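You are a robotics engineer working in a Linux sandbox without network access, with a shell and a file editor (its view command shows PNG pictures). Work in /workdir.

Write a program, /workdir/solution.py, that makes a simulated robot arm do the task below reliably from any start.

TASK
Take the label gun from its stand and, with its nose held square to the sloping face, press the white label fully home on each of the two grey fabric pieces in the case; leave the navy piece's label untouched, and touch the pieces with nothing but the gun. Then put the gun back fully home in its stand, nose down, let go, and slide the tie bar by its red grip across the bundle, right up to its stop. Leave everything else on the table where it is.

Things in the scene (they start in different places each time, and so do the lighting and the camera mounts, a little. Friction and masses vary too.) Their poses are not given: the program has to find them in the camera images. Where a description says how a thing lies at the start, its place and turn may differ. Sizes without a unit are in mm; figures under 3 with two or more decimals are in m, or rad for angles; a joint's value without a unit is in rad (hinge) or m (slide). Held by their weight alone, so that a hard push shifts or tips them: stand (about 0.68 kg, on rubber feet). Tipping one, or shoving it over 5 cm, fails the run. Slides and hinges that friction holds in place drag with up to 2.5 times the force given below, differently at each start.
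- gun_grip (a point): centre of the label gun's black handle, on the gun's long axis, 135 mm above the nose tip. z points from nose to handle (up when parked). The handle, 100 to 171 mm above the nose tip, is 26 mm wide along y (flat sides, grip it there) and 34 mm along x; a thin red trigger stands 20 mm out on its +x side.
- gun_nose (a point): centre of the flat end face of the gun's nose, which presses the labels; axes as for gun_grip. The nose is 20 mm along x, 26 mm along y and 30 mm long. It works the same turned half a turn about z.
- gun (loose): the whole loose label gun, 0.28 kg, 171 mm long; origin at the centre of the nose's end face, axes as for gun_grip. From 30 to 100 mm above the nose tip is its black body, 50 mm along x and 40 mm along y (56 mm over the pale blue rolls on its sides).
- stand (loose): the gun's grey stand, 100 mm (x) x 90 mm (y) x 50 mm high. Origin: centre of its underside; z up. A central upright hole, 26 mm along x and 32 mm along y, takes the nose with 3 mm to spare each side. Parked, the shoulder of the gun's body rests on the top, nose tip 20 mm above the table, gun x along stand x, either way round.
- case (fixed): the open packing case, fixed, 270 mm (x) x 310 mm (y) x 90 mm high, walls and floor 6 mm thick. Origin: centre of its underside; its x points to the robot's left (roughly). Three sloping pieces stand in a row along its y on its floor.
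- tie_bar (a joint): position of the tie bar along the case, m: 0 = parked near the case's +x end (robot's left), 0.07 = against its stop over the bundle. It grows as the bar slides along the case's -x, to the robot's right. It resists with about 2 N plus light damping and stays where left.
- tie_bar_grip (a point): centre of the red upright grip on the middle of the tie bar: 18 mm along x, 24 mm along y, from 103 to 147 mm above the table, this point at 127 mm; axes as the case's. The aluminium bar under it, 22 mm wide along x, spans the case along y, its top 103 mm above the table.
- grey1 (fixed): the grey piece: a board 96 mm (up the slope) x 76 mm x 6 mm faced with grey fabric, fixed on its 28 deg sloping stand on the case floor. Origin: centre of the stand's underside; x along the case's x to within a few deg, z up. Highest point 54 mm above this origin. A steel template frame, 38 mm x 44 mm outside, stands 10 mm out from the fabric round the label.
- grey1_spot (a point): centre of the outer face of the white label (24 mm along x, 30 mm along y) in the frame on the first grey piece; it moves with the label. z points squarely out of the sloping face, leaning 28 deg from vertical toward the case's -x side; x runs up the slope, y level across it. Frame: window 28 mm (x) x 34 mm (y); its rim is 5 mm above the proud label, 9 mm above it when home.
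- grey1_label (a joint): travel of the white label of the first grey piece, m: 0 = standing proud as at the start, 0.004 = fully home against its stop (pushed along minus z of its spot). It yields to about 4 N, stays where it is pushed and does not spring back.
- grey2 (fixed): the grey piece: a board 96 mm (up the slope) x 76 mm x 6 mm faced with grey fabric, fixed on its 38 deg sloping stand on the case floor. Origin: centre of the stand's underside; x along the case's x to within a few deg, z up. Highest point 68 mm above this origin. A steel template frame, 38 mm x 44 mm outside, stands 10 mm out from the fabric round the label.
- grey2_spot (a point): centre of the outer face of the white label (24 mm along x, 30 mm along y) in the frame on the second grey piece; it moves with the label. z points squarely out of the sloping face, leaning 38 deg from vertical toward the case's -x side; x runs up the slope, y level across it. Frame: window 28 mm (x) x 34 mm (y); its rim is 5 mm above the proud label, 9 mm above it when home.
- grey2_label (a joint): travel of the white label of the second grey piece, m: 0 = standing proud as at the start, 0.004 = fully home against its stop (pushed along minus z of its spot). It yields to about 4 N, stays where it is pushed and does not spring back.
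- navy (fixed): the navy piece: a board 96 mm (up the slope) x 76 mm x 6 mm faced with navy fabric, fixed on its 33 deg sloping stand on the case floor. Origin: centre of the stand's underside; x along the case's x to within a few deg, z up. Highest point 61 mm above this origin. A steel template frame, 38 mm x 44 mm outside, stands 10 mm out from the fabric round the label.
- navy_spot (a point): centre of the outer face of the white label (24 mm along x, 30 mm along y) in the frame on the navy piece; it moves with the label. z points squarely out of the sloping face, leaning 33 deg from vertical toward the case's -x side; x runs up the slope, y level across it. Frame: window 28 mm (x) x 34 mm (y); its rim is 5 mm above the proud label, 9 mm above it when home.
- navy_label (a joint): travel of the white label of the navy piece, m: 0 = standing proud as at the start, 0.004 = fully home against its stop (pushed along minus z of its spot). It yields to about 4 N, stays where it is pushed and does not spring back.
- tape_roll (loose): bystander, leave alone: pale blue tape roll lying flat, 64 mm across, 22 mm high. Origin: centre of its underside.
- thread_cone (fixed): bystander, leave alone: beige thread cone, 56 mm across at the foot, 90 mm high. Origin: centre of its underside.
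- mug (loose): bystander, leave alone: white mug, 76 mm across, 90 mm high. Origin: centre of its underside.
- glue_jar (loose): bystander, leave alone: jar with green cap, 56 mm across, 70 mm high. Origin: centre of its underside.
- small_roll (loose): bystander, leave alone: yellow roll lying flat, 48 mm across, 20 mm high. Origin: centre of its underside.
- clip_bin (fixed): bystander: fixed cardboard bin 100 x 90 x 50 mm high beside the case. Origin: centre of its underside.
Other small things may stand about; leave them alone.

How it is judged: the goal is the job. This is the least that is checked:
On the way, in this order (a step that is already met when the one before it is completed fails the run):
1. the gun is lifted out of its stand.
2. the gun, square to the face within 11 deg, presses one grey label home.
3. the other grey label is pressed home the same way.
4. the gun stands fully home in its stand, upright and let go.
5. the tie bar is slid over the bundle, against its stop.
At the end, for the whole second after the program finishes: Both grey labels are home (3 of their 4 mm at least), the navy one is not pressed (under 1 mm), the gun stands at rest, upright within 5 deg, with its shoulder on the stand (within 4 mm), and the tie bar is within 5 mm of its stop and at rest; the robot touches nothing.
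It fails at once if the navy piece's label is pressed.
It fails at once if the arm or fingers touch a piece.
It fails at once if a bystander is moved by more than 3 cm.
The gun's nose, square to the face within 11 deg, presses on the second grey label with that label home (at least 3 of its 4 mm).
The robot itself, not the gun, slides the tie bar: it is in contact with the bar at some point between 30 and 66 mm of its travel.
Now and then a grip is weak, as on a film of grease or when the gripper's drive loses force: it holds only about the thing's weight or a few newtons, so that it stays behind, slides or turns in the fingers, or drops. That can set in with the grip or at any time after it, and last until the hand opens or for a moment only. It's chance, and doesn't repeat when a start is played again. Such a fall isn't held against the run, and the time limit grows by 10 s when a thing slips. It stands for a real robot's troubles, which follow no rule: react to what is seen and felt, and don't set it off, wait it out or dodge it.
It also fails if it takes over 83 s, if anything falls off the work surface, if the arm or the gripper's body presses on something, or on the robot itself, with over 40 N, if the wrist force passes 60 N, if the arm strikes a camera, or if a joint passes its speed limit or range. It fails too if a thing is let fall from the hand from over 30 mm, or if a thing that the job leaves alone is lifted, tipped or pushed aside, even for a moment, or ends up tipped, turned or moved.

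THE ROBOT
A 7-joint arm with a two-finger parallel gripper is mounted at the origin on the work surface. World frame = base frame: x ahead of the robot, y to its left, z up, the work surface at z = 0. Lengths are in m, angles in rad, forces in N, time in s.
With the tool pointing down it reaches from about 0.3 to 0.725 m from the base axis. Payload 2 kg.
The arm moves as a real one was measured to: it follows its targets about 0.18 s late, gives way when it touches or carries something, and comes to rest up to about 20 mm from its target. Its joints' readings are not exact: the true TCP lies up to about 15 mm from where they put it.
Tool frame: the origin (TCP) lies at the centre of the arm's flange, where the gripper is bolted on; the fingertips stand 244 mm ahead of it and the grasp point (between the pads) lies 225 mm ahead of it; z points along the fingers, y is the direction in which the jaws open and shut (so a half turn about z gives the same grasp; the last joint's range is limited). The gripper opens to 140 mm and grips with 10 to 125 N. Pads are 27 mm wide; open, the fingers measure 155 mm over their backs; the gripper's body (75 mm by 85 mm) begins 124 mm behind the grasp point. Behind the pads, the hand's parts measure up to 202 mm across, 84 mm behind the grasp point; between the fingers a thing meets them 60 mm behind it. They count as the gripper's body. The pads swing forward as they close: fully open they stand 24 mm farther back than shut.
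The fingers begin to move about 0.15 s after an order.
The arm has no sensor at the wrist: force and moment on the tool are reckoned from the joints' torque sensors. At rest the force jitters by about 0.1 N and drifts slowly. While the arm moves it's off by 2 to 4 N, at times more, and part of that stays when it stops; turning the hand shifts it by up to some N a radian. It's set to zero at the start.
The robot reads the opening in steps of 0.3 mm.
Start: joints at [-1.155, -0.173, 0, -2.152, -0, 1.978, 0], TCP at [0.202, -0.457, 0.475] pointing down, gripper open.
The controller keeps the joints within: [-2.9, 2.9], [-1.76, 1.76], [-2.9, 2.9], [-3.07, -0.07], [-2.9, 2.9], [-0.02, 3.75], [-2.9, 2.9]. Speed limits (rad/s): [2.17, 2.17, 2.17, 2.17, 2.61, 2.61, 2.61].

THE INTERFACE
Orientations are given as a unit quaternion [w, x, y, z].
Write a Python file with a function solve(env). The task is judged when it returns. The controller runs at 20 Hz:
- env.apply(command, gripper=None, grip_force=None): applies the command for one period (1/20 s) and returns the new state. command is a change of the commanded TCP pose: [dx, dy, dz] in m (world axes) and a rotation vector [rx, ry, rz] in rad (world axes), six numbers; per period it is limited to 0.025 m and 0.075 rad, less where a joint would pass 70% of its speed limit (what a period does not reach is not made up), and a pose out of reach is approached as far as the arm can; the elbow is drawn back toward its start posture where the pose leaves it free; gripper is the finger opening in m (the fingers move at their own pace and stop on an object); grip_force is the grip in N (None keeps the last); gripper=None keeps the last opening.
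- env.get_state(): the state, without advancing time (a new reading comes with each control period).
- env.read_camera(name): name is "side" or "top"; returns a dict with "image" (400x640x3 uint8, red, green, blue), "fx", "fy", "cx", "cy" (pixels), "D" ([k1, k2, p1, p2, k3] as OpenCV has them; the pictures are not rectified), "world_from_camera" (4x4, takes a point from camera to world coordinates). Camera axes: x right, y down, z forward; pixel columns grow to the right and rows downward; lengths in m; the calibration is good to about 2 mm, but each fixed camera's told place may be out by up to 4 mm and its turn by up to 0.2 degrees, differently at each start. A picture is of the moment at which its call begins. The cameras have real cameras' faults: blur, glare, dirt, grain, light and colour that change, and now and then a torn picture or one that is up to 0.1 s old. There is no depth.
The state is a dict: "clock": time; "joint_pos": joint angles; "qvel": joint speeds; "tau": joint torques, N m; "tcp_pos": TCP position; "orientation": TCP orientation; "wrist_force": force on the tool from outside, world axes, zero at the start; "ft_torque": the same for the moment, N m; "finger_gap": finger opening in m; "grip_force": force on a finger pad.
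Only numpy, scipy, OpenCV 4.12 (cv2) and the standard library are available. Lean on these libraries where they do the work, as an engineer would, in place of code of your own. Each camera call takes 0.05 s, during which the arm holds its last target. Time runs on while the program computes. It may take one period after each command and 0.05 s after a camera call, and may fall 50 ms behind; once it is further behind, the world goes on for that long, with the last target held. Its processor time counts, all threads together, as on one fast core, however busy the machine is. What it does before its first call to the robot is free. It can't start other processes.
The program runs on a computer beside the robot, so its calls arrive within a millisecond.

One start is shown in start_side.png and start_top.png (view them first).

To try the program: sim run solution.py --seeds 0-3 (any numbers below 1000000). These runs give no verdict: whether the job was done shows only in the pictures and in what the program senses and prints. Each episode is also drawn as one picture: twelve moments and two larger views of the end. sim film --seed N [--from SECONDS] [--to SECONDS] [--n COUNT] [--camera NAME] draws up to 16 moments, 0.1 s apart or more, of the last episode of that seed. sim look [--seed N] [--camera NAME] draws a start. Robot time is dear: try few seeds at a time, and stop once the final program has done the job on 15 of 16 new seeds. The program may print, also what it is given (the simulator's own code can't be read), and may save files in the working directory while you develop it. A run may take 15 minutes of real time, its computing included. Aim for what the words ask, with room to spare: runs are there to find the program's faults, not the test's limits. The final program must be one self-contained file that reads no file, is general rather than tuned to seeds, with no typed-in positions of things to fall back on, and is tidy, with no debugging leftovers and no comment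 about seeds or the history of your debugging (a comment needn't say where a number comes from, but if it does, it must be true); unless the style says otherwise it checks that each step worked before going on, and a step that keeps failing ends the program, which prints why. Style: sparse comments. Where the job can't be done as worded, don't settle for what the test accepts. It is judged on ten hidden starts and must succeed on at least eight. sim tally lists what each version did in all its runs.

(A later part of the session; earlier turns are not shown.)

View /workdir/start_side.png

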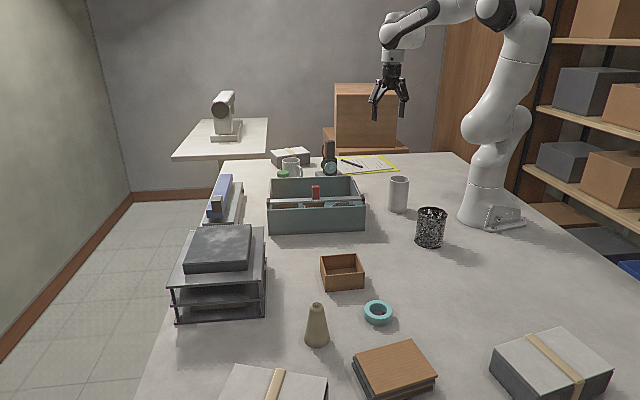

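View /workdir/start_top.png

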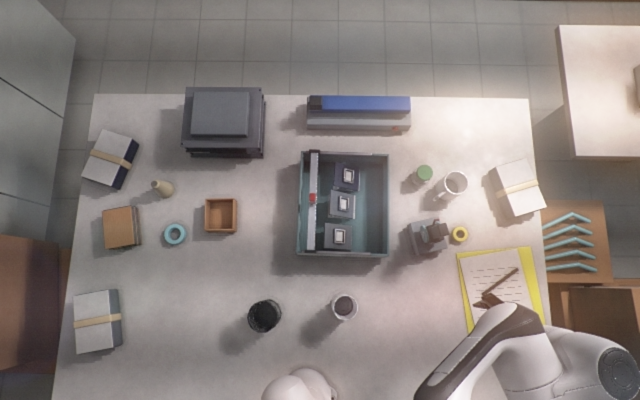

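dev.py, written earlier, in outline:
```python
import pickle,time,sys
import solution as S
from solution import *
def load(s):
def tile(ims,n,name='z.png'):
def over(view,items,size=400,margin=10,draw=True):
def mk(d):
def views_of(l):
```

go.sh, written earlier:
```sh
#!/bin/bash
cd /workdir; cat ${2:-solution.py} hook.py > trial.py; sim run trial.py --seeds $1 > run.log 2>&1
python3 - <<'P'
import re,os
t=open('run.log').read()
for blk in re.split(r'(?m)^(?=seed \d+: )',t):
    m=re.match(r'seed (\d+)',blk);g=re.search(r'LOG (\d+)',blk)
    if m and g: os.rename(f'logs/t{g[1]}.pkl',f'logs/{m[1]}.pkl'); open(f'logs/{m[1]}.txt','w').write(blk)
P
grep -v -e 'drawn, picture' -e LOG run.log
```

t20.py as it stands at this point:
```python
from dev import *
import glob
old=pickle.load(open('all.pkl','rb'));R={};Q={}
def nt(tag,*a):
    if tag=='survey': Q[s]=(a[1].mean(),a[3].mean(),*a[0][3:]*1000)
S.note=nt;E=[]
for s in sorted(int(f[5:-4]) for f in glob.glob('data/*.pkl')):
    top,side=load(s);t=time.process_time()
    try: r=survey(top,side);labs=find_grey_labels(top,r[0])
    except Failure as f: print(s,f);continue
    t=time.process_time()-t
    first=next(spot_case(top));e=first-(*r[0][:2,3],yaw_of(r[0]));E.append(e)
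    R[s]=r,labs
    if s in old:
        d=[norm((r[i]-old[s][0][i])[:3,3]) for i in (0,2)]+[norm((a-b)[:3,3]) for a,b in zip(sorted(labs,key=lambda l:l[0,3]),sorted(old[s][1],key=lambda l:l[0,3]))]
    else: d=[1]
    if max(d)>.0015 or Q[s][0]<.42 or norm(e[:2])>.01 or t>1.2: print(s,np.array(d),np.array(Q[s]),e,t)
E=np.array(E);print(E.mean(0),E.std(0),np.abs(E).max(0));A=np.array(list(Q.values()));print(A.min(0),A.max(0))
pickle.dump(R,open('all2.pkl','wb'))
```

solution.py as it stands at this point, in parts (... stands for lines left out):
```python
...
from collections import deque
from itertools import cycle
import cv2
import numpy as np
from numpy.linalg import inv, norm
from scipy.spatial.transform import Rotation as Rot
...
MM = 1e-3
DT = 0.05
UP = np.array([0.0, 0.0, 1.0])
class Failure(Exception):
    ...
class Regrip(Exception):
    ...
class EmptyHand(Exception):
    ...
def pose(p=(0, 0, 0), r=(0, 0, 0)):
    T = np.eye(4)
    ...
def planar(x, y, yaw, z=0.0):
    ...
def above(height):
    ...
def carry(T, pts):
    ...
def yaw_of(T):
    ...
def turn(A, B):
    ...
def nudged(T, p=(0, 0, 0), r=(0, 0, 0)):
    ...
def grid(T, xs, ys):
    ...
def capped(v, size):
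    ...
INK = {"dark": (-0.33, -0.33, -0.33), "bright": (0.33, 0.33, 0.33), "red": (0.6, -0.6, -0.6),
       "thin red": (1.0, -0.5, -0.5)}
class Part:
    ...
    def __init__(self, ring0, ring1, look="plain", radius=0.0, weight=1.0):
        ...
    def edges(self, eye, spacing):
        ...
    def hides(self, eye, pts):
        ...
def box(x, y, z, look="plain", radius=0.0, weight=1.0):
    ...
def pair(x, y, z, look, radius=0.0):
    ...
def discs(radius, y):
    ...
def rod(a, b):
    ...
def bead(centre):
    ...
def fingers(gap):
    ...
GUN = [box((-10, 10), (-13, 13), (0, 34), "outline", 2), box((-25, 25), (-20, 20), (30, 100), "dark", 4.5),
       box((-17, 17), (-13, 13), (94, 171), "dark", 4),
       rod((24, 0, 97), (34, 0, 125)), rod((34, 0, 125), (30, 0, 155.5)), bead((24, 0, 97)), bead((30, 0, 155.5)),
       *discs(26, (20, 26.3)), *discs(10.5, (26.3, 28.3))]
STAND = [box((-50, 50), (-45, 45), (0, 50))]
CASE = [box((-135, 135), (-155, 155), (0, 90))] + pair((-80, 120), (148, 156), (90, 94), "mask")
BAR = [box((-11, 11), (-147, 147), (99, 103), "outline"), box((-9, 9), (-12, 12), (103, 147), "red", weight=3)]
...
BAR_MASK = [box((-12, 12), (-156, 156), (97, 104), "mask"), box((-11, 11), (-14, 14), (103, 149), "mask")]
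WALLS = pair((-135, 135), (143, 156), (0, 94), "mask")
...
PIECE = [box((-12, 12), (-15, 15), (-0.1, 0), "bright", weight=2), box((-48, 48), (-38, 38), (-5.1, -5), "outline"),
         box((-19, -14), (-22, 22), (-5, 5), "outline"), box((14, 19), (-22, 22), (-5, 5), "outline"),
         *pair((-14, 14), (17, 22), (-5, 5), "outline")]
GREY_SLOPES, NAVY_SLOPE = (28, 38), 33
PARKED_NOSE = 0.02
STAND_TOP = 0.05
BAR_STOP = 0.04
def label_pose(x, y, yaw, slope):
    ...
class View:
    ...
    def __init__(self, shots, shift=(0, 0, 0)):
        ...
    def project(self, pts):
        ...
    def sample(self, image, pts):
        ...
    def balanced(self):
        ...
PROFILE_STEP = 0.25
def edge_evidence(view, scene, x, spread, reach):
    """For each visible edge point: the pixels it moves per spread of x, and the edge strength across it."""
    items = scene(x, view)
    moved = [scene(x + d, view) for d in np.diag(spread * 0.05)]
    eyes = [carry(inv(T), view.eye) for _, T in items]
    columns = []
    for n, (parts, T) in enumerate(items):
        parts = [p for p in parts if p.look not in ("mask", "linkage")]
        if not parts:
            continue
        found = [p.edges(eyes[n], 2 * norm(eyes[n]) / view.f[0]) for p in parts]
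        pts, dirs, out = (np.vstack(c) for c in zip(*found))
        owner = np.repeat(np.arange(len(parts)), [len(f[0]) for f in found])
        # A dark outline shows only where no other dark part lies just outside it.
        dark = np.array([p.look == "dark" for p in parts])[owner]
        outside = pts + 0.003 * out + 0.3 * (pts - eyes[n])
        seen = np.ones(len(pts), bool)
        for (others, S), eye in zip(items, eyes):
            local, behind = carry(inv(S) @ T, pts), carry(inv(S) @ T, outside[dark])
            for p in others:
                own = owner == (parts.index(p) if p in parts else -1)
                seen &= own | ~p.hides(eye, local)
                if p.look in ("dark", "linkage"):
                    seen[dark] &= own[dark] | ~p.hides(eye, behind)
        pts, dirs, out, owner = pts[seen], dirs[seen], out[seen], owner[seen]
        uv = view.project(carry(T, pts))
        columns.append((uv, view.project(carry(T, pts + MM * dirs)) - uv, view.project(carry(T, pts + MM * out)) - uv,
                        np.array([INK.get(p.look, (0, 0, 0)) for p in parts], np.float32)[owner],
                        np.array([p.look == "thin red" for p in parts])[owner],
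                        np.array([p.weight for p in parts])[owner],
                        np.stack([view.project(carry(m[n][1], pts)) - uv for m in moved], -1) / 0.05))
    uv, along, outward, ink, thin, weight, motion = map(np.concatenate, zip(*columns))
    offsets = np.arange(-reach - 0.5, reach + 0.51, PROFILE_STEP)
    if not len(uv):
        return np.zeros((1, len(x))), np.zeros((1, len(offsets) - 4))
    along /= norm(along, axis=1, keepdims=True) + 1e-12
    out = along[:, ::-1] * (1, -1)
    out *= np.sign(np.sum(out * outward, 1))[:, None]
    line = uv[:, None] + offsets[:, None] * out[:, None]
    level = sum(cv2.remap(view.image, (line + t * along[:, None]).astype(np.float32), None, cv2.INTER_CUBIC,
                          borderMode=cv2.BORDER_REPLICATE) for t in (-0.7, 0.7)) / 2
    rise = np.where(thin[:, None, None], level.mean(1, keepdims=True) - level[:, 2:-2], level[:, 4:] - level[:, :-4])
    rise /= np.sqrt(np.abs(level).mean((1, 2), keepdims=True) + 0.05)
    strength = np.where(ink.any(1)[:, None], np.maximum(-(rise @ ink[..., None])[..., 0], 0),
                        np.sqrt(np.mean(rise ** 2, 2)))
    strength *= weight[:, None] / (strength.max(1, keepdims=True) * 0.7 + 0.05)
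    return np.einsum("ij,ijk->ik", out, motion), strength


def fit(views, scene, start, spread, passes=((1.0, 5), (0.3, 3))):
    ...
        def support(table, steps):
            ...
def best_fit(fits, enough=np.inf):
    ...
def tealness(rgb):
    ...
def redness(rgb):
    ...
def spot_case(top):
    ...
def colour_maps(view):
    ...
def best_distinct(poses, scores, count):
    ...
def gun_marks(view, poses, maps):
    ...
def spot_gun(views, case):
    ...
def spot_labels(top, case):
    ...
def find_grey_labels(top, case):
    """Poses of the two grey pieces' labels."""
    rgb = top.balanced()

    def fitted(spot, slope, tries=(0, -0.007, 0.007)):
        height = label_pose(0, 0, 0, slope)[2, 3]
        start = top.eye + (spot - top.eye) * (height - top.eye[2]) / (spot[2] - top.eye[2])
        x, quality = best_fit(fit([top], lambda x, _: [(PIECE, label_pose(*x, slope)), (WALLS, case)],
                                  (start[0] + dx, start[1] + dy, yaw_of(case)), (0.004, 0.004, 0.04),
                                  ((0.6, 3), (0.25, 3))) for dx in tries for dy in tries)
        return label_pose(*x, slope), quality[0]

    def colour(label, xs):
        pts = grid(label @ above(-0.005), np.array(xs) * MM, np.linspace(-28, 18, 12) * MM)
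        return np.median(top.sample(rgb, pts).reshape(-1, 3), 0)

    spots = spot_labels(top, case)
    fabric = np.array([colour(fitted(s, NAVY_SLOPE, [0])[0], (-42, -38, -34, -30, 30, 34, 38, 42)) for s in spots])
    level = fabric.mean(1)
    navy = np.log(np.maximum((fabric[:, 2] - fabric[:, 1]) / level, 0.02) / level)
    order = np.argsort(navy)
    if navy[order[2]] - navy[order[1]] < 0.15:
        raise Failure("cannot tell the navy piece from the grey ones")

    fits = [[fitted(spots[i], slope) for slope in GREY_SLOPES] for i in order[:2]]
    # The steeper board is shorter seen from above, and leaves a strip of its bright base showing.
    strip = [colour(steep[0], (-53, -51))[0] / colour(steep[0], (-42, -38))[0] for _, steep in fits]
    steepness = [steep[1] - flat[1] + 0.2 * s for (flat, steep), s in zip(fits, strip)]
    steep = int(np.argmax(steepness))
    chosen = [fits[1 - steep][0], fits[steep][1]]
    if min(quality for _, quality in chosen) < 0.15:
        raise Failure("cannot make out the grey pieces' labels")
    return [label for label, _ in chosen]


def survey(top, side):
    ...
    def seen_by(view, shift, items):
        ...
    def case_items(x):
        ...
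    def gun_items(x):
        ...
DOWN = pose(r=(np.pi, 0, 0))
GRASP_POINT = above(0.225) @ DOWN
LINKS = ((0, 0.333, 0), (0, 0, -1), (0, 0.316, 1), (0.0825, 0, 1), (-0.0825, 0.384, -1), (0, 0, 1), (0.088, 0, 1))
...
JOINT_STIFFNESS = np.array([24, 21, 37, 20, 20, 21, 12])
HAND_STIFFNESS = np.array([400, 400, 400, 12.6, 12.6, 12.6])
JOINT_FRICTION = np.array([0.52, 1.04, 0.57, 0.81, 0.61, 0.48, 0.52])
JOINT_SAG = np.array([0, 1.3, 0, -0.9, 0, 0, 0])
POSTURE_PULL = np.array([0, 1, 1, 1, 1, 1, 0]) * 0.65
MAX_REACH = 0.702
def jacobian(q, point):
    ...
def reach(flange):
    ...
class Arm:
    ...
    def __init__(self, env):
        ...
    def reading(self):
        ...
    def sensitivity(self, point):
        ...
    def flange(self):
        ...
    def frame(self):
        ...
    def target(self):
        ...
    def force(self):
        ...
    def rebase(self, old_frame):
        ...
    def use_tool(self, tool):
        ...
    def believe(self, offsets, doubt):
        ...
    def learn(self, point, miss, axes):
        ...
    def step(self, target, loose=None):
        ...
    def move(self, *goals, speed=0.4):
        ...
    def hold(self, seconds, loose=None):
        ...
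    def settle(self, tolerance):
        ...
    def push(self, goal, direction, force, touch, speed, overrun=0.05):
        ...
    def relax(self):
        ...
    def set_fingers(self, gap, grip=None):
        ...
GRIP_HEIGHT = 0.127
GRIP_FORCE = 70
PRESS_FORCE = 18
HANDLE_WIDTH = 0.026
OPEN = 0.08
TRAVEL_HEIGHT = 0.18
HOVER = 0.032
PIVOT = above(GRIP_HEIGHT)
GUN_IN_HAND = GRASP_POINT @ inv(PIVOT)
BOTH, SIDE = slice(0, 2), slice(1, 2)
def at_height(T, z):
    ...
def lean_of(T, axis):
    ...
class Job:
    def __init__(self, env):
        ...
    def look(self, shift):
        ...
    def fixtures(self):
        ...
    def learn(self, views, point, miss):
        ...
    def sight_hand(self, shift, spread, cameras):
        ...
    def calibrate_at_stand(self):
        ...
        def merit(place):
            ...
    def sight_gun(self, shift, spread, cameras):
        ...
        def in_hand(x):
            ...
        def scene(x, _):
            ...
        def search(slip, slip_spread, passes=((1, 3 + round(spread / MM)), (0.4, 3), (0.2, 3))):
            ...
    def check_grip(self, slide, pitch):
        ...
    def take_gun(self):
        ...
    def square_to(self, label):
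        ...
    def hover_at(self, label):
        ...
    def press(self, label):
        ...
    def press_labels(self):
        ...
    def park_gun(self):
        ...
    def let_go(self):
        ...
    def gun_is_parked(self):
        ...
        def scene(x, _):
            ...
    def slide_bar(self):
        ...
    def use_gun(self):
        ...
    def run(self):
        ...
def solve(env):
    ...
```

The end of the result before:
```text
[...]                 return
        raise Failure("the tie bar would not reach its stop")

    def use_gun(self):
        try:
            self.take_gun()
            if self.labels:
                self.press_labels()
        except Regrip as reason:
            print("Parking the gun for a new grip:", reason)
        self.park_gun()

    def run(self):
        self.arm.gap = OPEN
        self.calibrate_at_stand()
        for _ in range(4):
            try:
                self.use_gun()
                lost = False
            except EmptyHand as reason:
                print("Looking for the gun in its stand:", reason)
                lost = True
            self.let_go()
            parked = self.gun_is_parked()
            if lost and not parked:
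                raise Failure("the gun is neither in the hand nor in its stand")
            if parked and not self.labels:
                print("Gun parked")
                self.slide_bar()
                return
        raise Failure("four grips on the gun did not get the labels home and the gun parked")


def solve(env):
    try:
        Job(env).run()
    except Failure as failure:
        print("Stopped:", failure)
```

```bash
cd /workdir && sim run solution.py --seeds 200-207 2>&1 | tee f1.log | cut -c1-200
```

```text
seed 200: ran (43.33 s, 1.38 s of it while the program computed)
  peaks (forces smoothed over 0.04 s; joint_speed as a share of its limit): {'wrist_N': 19.93, 'joint_speed': 0.53}
  printed:
    Label home: 17 N, 5.2 mm deep, 0.3 deg off square
    Label home: 18 N, 5.0 mm deep, 0.6 deg off square
    Gun parked
    Tie bar at its stop: seen 0.5 mm from it
seed 201: ran (43.18 s, 1.18 s of it while the program computed)
  peaks (forces smoothed over 0.04 s; joint_speed as a share of its limit): {'wrist_N': 19.74, 'joint_speed': 0.49}
  printed:
    Label home: 20 N, 5.1 mm deep, 0.6 deg off square
    Label home: 19 N, 4.4 mm deep, 1.5 deg off square
    Gun parked
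    Tie bar at its stop: seen 0.8 mm from it
seed 202: ran (44.39 s, 1.24 s of it while the program computed)
  peaks (forces smoothed over 0.04 s; joint_speed as a share of its limit): {'wrist_N': 19.36, 'joint_speed': 0.7}
  printed:
    Label home: 19 N, 5.5 mm deep, 0.1 deg off square
    Label home: 19 N, 5.0 mm deep, 1.5 deg off square
    Gun parked
    Tie bar at its stop: seen 1.0 mm from it
seed 203: ran (42.67 s, 1.27 s of it while the program computed)
  peaks (forces smoothed over 0.04 s; joint_speed as a share of its limit): {'wrist_N': 18.51, 'joint_speed': 0.52}
  printed:
    Label home: 19 N, 4.4 mm deep, 0.2 deg off square
    Label home: 18 N, 4.7 mm deep, 0.4 deg off square
    Gun parked
    Tie bar at its stop: seen 0.0 mm from it
seed 204: ran (43.13 s, 1.27 s of it while the program computed)
  peaks (forces smoothed over 0.04 s; joint_speed as a share of its limit): {'wrist_N': 20.98, 'joint_speed': 0.49}
  printed:
    Label home: 19 N, 5.7 mm deep, 0.7 deg off square
    Label home: 19 N, 5.1 mm deep, 1.4 deg off square
    Gun parked
    Tie bar at its stop: seen 1.0 mm from it
seed 205: ran (2.98 s, 1.38 s of it while the program computed)
  peaks (forces smoothed over 0.04 s; joint_speed as a share of its limit): {'wrist_N': 0.04, 'joint_speed': 0.0}
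  printed:
    Stopped: cannot find the gun in its stand
seed 206: ran (44.42 s, 1.32 s of it while the program computed)
  peaks (forces smoothed over 0.04 s; joint_speed as a share of its limit): {'wrist_N': 20.67, 'joint_speed': 0.69}
  printed:
    Label home: 20 N, 4.7 mm deep, 1.0 deg off square
    Label home: 19 N, 5.6 mm deep, 0.3 deg off square
    Gun parked
    Tie bar at its stop: seen 0.8 mm from it
seed 207: ran (46.08 s, 1.88 s of it while the program computed)
  peaks (forces smoothed over 0.04 s; joint_speed as a share of its limit): {'wrist_N': 21.94, 'joint_speed': 0.71}
  printed:
    Label home: 18 N, 4.7 mm deep, 1.9 deg off square
    Label home: 18 N, 6.5 mm deep, 0.5 deg off square
    Gun parked
    Tie bar at its stop: seen 0.4 mm from it
seed 200 drawn, picture: /workdir/pics/film_126_200.png
seed 201 drawn, picture: /workdir/pics/film_126_201.png
seed 202 drawn, picture: /workdir/pics/film_126_202.png
seed 203 drawn, picture: /workdir/pics/film_126_203.png
seed 204 drawn, picture: /workdir/pics/film_126_204.png
seed 206 drawn, picture: /workdir/pics/film_126_206.png
seed 207 drawn, picture: /workdir/pics/film_126_207.png
8 run
```

```bash
cd /workdir && export OMP_NUM_THREADS=1 OPENBLAS_NUM_THREADS=1; ./go.sh 205 | cut -c1-150; python3 - <<'E'
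from dev import *
l=log(205)['looks'][0]; pickle.dump(dict(top=[l['shots'][0]]*3,side=[l['shots'][1]]*3),open(f'data/205.pkl','wb'))
top,side=load(205)
ims=[cv2.resize((v.image[...,::-1]*255).astype(np.uint8),(960,600)) for v in (top,side)]
ims+=[cv2.resize((np.dstack([m[1],m[0],m[2]])*255).astype(np.uint8),(960,600)) for m in map(colour_maps,(top,side))]
tile(ims,2)
f=S.fit
def g(*a,**k):
    r=f(*a,**k);print(r);return r
S.fit=g
try: survey(top,side)
except Failure as e: print(e)
E
```

View /workdir/z.png

```text
seed 205: ran (2.88 s, 1.27 s of it while the program computed)
  peaks (forces smoothed over 0.04 s; joint_speed as a share of its limit): {'wrist_N': 0.04, 'joint_speed': 0.0}
  printed:
    Stopped: cannot find the gun in its stand
1 run
(array([ 0.6011, -0.063 ,  1.4666,  0.1036,  0.0013,  0.0043,  0.0057]), array([0.5204, 0.5026], dtype=float32))
(array([ 0.5133,  0.2876,  3.189 , -0.001 , -0.0001, -0.0011]), array([0.0868, 0.0675], dtype=float32))
(array([ 0.5296,  0.2827, -2.6662,  0.0003,  0.0003, -0.0003]), array([0.0142, 0.0886], dtype=float32))
(array([ 0.5149,  0.2722, -3.0729, -0.0009,  0.0005, -0.0013]), array([0.0647, 0.0452], dtype=float32))
(array([ 0.5293,  0.2893,  3.147 , -0.001 ,  0.    , -0.002 ]), array([0.0496, 0.0572], dtype=float32))
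(array([ 0.5136,  0.2878,  0.0745,  0.0006, -0.001 ,  0.0029]), array([0.0876, 0.0702], dtype=float32))
(array([ 0.5294,  0.283 ,  2.4641, -0.0001, -0.0008,  0.0033]), array([0.0305, 0.0448], dtype=float32))
(array([ 0.5269,  0.2786,  2.3352, -0.0018,  0.0001, -0.0009]), array([0.0425, 0.0468], dtype=float32))
(array([ 0.5141,  0.2885, -3.0143,  0.002 , -0.0003,  0.0032]), array([0.1051, 0.0633], dtype=float32))
(array([ 0.5079,  0.2885, -0.0525, -0.0017, -0.0003,  0.0006]), array([0.0528, 0.0498], dtype=float32))
(array([ 0.5132,  0.288 , -3.0701,  0.0002, -0.0009,  0.003 ]), array([0.0931, 0.0778], dtype=float32))
(array([ 0.5158,  0.2911,  1.6565, -0.0002,  0.0006, -0.0021]), array([0.0403, 0.0701], dtype=float32))
(array([ 0.5232,  0.2759,  1.0936, -0.0005, -0.0004,  0.0042]), array([0.0401, 0.0436], dtype=float32))
(array([ 0.6734,  0.1388,  1.562 , -0.0026,  0.0003, -0.0022]), array([0.0276, 0.0651], dtype=float32))
(array([ 0.517 ,  0.2802,  0.3417, -0.0024,  0.0004, -0.0008]), array([0.0281, 0.0237], dtype=float32))
(array([ 0.5188,  0.2848, -1.194 , -0.0004,  0.0001, -0.0003]), array([0.0547, 0.0375], dtype=float32))
(array([ 0.5134,  0.2878,  3.2038, -0.0012,  0.0002, -0.0008]), array([0.0912, 0.0696], dtype=float32))
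(array([ 0.6748,  0.1539,  1.5585, -0.0012,  0.0004, -0.0027]), array([0.028 , 0.0738], dtype=float32))
(array([ 0.5247,  0.2779, -2.3923, -0.0024,  0.0003,  0.0011]), array([0.0403, 0.0573], dtype=float32))
(array([ 0.5098,  0.4978,  1.2984, -0.0023, -0.0001,  0.0007]), array([0.0126, 0.0435], dtype=float32))
(array([ 0.5292,  0.2845,  2.7149,  0.0007, -0.0001,  0.0008]), array([0.0314, 0.0491], dtype=float32))
cannot find the gun in its stand
```

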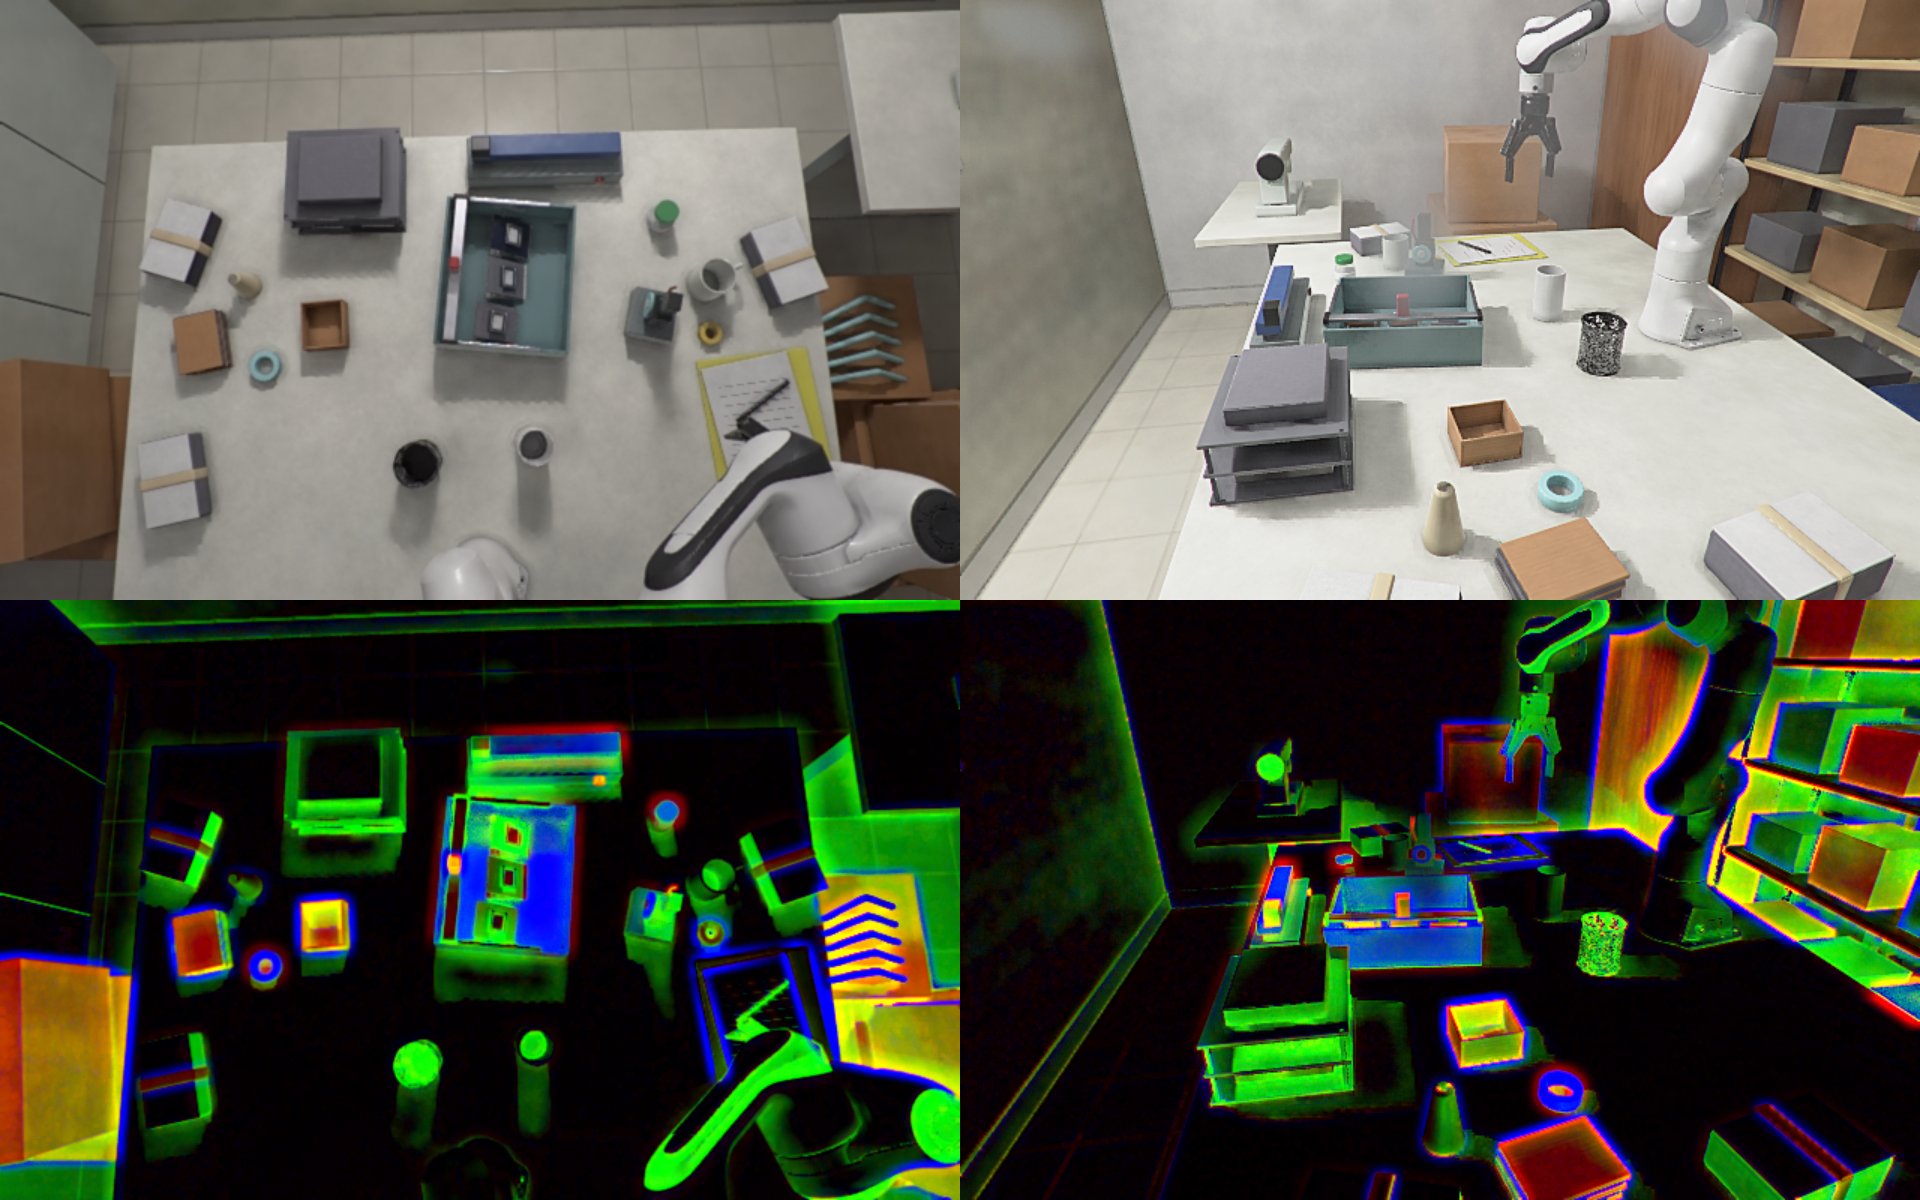

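```bash
cd /workdir && export OMP_NUM_THREADS=1 OPENBLAS_NUM_THREADS=1; python3 - <<'E'
from dev import *
top,side=load(205)
maps=[colour_maps(v) for v in (top,side)]
xy=grid(np.eye(4),np.arange(.45,.6,.006),np.arange(-.42,-.28,.006)).reshape(-1,3)
poses=np.array([planar(x,y,a,.02) for x,y,_ in xy for a in np.radians(np.arange(0,360,10))])
a,b=[gun_marks(v,poses,m) for v,m in zip((top,side),maps)]
i=(a+b).argmax();T=poses[i];print(T[:2,3],yaw_of(T),a[i],b[i],a.max())
sh=np.array([.0013,.0043,.0057])
it=lambda x:[(STAND, planar(*x)), (GUN, planar(*x, PARKED_NOSE))]
x,q=fit([top,side],lambda x,v:[(p,pose(-sh-x[3:])@T if v is side else T) for p,T in it(x[:3])],(*T[:2,3],yaw_of(T),0,0,0),(0.005, 0.005, 0.2, 0.002, 0.001, 0.002),((1, 5), (0.5, 3), (0.2, 3)));print(x,q)
side.eye+=sh+x[3:]
tile([over(top,it(x[:3]),500),over(side,it(x[:3]),500,25),over(side,it(x[:3]),500,25,False)],3)
# ranks of the true place under different gates
R=pickle.load(open('all2.pkl','rb'));R[205]=((planar(.6011,-.063,1.4666),0,planar(*x[:3])),0)
out=[]
for s,(r,_) in R.items():
    vs=load(s);maps=[colour_maps(v) for v in vs]
    xy = grid(np.eye(4), np.arange(0.25, 0.76, 0.006), np.arange(-0.6, 0.6, 0.006)).reshape(-1, 3)
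    xy = xy[np.any(np.abs(carry(inv(r[0]), xy)[:, :2]) > (0.17, 0.19), 1)]
    near=norm(xy-r[2][:3,3],axis=1)<.007
    handle = xy[:, None] + np.outer((0.125, 0.15, 0.175), UP)
    bl=[v.sample(m[0], handle).mean(1) for v, m in zip(vs, maps)]
    roll=[v.sample(cv2.dilate(m[1],np.ones((9,9),np.uint8)), xy[:,None]+.087*UP)[:,0] for v,m in zip(vs,maps)]
    out.append([s]+[(g>g[near].max()).sum() for g in (np.minimum(*bl),bl[0],bl[0]+bl[1],bl[0]+roll[0],bl[0]+roll[0]+bl[1]+roll[1])])
out=np.array(out);print(out[-1],np.sort(out[:,1:],0)[-6:],len(xy))
E
```

View /workdir/z.png

```text
[ 0.516 -0.372] -0.17453292519943298 2.3696125 1.267466 2.3696125
[ 0.5157 -0.3676 -0.2472 -0.0007  0.0002 -0.0006] [0.3115 0.3069]
[ 205 1079  114  269   26   51] [[  72  356   52  146   36]
 [  76  370   70  162   40]
 [  93  386   87  177   51]
 [ 242  396  109  228   57]
 [ 503  428  125  248   64]
 [1079  564  269  588   83]] 13726
```

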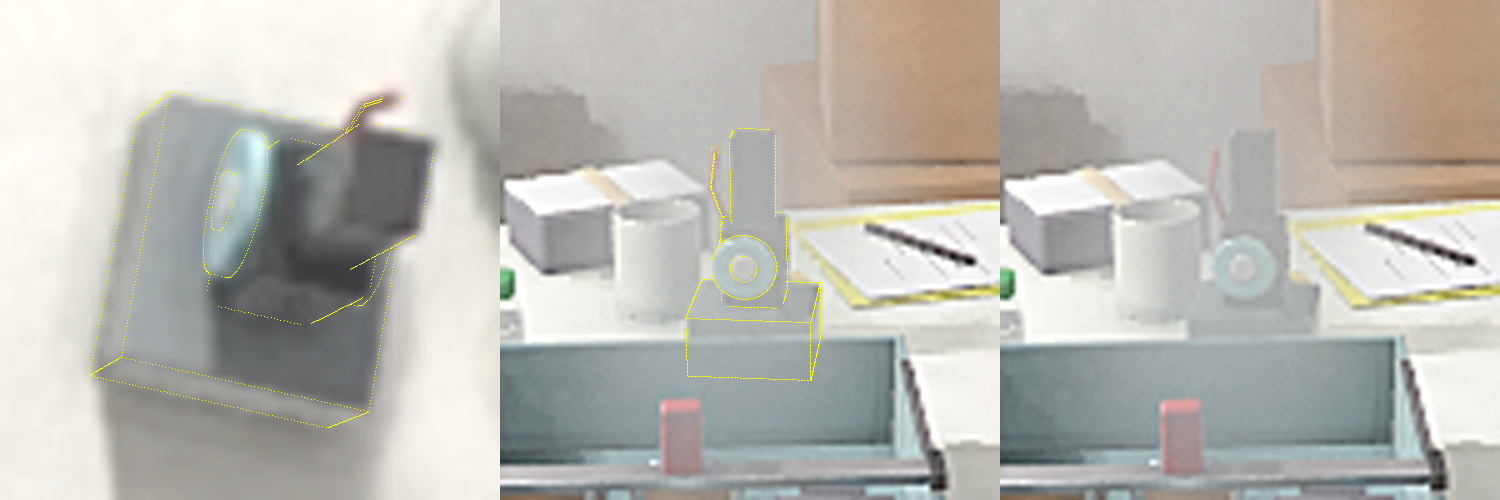

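```bash
cd /workdir && export OMP_NUM_THREADS=1 OPENBLAS_NUM_THREADS=1; python3 - <<'E'
s=open('solution.py').read()
def rep(a,b):
    global s
    assert s.count(a)==1,(s.count(a),a)
    s=s.replace(a,b)
rep('''    handle = xy[:, None] + np.outer((0.125, 0.15, 0.175), UP)
    black = np.minimum(*[v.sample(m[0], handle).mean(1) for v, m in zip(views, maps)])
    xy = xy[np.argsort(-black)[:600]]
''','''    handle, roll = xy[:, None] + np.outer((0.125, 0.15, 0.175), UP), xy[:, None] + 0.087 * UP
    hints = sum(v.sample(black, handle).mean(1) + v.sample(cv2.dilate(blue, np.ones((9, 9), np.uint8)), roll)[:, 0]
                for v, (black, blue, _) in zip(views, maps))
    xy = xy[np.argsort(-hints)[:600]]
''')
rep('''    strength *= weight[:, None] / (strength.max(1, keepdims=True) * 0.7 + 0.05)
''','''    # Glare weakens all edges alike, so what counts as faint is judged against the others.
    peak = strength.max(1, keepdims=True)
    strength *= weight[:, None] / (0.7 * peak + np.clip(0.3 * np.median(peak), 0.02, 0.05))
''')
open('solution.py','w').write(s)
E
cat > t22.py <<'E'
from dev import *
import glob
old=pickle.load(open('all2.pkl','rb'));R={};Q={}
bf=S.best_fit;calls=[]
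def spy(fits,enough=np.inf):
    seen=[]
    def g():
        for f in fits: seen.append(f);yield f
    r=bf(g(),enough);calls.append((r,seen));return r
S.best_fit=spy
for s in sorted(int(f[5:-4]) for f in glob.glob('data/*.pkl')):
    top,side=load(s);t=time.process_time();calls.clear()
    try: r=survey(top,side);labs=find_grey_labels(top,r[0])
    except Failure as f: print(s,f);continue
    t=time.process_time()-t;R[s]=r,labs
    wrong=[f[1].mean() for f in calls[1][1] if norm(f[0][:2]-calls[1][0][0][:2])>.01]
    Q[s]=(calls[0][0][1].mean(),*calls[1][0][1],max(wrong,default=0))
    if s in old:
        d=[norm((r[i]-old[s][0][i])[:3,3]) for i in (0,2)]+[turn(r[2],old[s][0][2])[2]/40]+[norm((a-b)[:3,3]) for a,b in zip(labs,old[s][1])]
    else: d=[1]
    if np.abs(d).max()>.0012 or t>1.2: print(s,np.array(d),np.array(Q[s]),t)
A=np.array(list(Q.values()));print(A.min(0),A.max(0))
pickle.dump(R,open('all3.pkl','wb'))
E
python3 t22.py
```

```text
69 [ 0.0038  0.0002 -0.      0.0001  0.0002] [0.4548 0.4089 0.6652 0.    ] 0.6126119099999983
101 [ 0.0019  0.0001 -0.      0.0004  0.0002] [0.4797 0.4074 0.5779 0.    ] 0.6284526390000025
205 [1] [0.5115 0.3189 0.4586 0.    ] 0.6013576100000009
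[0.3775 0.2292 0.4534 0.    ] [0.5714 0.4636 0.7329 0.    ]
```

```bash
cd /workdir && cat grab.py; ls *.sh; cat t16.py | head -30; history | tail -3
```

```text
import numpy as np, pickle, time, os
def solve(env):
    d={'state':env.get_state(),'top':[],'side':[]}
    for i in range(3):
        for c in ('top','side'):
            d[c].append(env.read_camera(c))
    n=len([f for f in os.listdir('data') if f.startswith('s')])
    tag=int(time.time()*1000)*10**6+int(abs(d["top"][0]["world_from_camera"][0][0])*1e6)
    pickle.dump(d,open(f'data/s{tag}.pkl','wb'))
    print(tag)
    np.set_printoptions(precision=4,suppress=True)
    for c in ('top','side'):
        print({k:v for k,v in d[c][0].items() if k!='image'})
    print(env.get_state())
go.sh
from dev import *
from multiprocessing import Pool
R=pickle.load(open('sv.pkl','rb'))
def one(s):
    N=[];S.note=lambda tag,*a:N.append(a) if tag=='pieces' else 0
    top,_=load(s);case=R[s]['r'][0]
    try:L=find_grey_labels(top,case)
    except Failure as f: print(s,f);L=[]
    im=over(top,[(PIECE,l) for l in L] or [(BAR,case)],300,5)
    whole=over(top,[([box((-60,60),(-130,130),(40,41),'outline')],case)],300,0,False)[:,70:230]
    return N[0] if N else None,[over(top,[(PIECE,l)],150,3) for l in L],whole
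with Pool(4) as p:O=p.map(one,range(88))
nm=np.array([np.diff(np.sort(o[0][0]))[1] if o[0] else 0 for o in O]);sm=np.array([abs(np.diff(o[0][4])[0]) if o[0] else 0 for o in O])
ims=[]
for s in np.argsort(nm)[:12]:
    print(s,nm[s],*( [O[s][0][0],O[s][0][1].round(2).tolist(),np.array(O[s][0][2])[:,0]] if O[s][0] else []));im=O[s][2].copy();cv2.putText(im,str(s),(3,15),0,.6,(0,0,255),2);ims.append(im)
tile(ims,12,'z2.png')
print([(int(s),round(float(sm[s]),2)) for s in np.argsort(sm)[:12]])
ims=[]
for s,o in enumerate(O):
    for im in o[1]: cv2.putText(im,str(s),(3,12),0,.4,(0,0,255),1);ims.append(im)
tile(ims,14)
```

```bash
cd /workdir && export OMP_NUM_THREADS=1 OPENBLAS_NUM_THREADS=1; time sim run grab.py --seeds 300-399 > g.log 2>&1; python3 - <<'E'
import re,os
t=open('g.log').read();n=0
for blk in re.split(r'(?m)^(?=seed \d+: )',t):
    m=re.match(r'seed (\d+)',blk);g=re.search(r'(?m)^\s+(\d{17,})$',blk)
    if m and g: os.rename(f'data/s{g[1]}.pkl',f'data/{m[1]}.pkl');n+=1
print(n)
E
cat > t23.py <<'E'
from dev import *
from multiprocessing import Pool
import re,inspect
src=inspect.getsource(S.find_grey_labels).replace("    steep = int(","    N.append((np.diff(np.sort(navy))[1],abs(np.diff(steepness)[0]),min(fits[1-int(np.argmax(steepness))][0][1],fits[int(np.argmax(steepness))][1][1])))\n    steep = int(")
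S.N=[];exec(src,S.__dict__)
bf=S.best_fit;calls=[]
def spy(fits,enough=np.inf):
    seen=[]
    def g():
        for f in fits: seen.append(f);yield f
    r=bf(g(),enough);calls.append((r,seen));return r
S.best_fit=spy
def one(s):
    top,side=load(s);calls.clear();S.N.clear()
    try: r=survey(top,side);L=S.find_grey_labels(top,r[0])
    except Failure as f: print(s,f);return None
    q=(*calls[0][0][1],len(calls[0][1]),*calls[1][0][1],len(calls[1][1]),*S.N[0],*(r[4]-r[3])*1e3,r[1]*1e3)
    im=over(top,[(PIECE,l) for l in L]+[([box((-60,60),(-140,140),(40,40.1),'outline')],r[0])],330,0)[:,85:245].copy();cv2.putText(im,str(s),(3,15),0,.6,(0,0,255),2)
    return s,q,im,r,L
seeds=eval(sys.argv[1])
with Pool(4) as p:O=[o for o in p.map(one,seeds) if o]
pickle.dump(O,open('o.pkl','wb'))
A=np.array([o[1] for o in O]);np.set_printoptions(precision=2)
print('case q,q,n  gun q,q,n  navy slope labelq  dshift bar');print(A.min(0));print(np.median(A,0));print(A.max(0))
for o,a in zip(O,A):
    if a[:2].min()<.33 or a[3]<.24 or a[4]<.4 or a[6]<.4 or a[7]<.08 or a[8]<.25 or np.abs(a[9:12]).max()>3.5: print(o[0],a)
for k in range(0,len(O),50): tile([o[2] for o in O[k:k+50]],13,f'z{k//50}.png')
E
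python3 t23.py 'range(300,400)'
```

```text
100
340 cannot find the gun in its stand
388 cannot tell the navy piece from the grey ones
case q,q,n  gun q,q,n  navy slope labelq  dshift bar
[ 0.36  0.39  1.    0.27  0.49  1.    0.5   0.09  0.21 -1.97 -1.57 -2.68 89.15]
[ 0.45  0.51  1.    0.37  0.61  1.    2.38  0.25  0.35  0.2   0.19  0.21 99.88]
[  0.56   0.69   5.     0.46   0.73   1.     4.22   0.38   0.47   2.07   1.27   3.09 109.21]
306 [ 0.39  0.43  1.    0.38  0.7   1.    2.85  0.18  0.22 -0.22  0.55  0.25 91.8 ]
358 [ 0.43  0.46  3.    0.39  0.65  1.    1.33  0.28  0.25 -0.26 -0.43  0.32 89.91]
371 [ 0.36  0.51  1.    0.41  0.72  1.    2.95  0.15  0.21  1.03 -0.05 -0.65 99.02]

real	2m29.402s
user	0m0.023s
sys	0m0.016s
```

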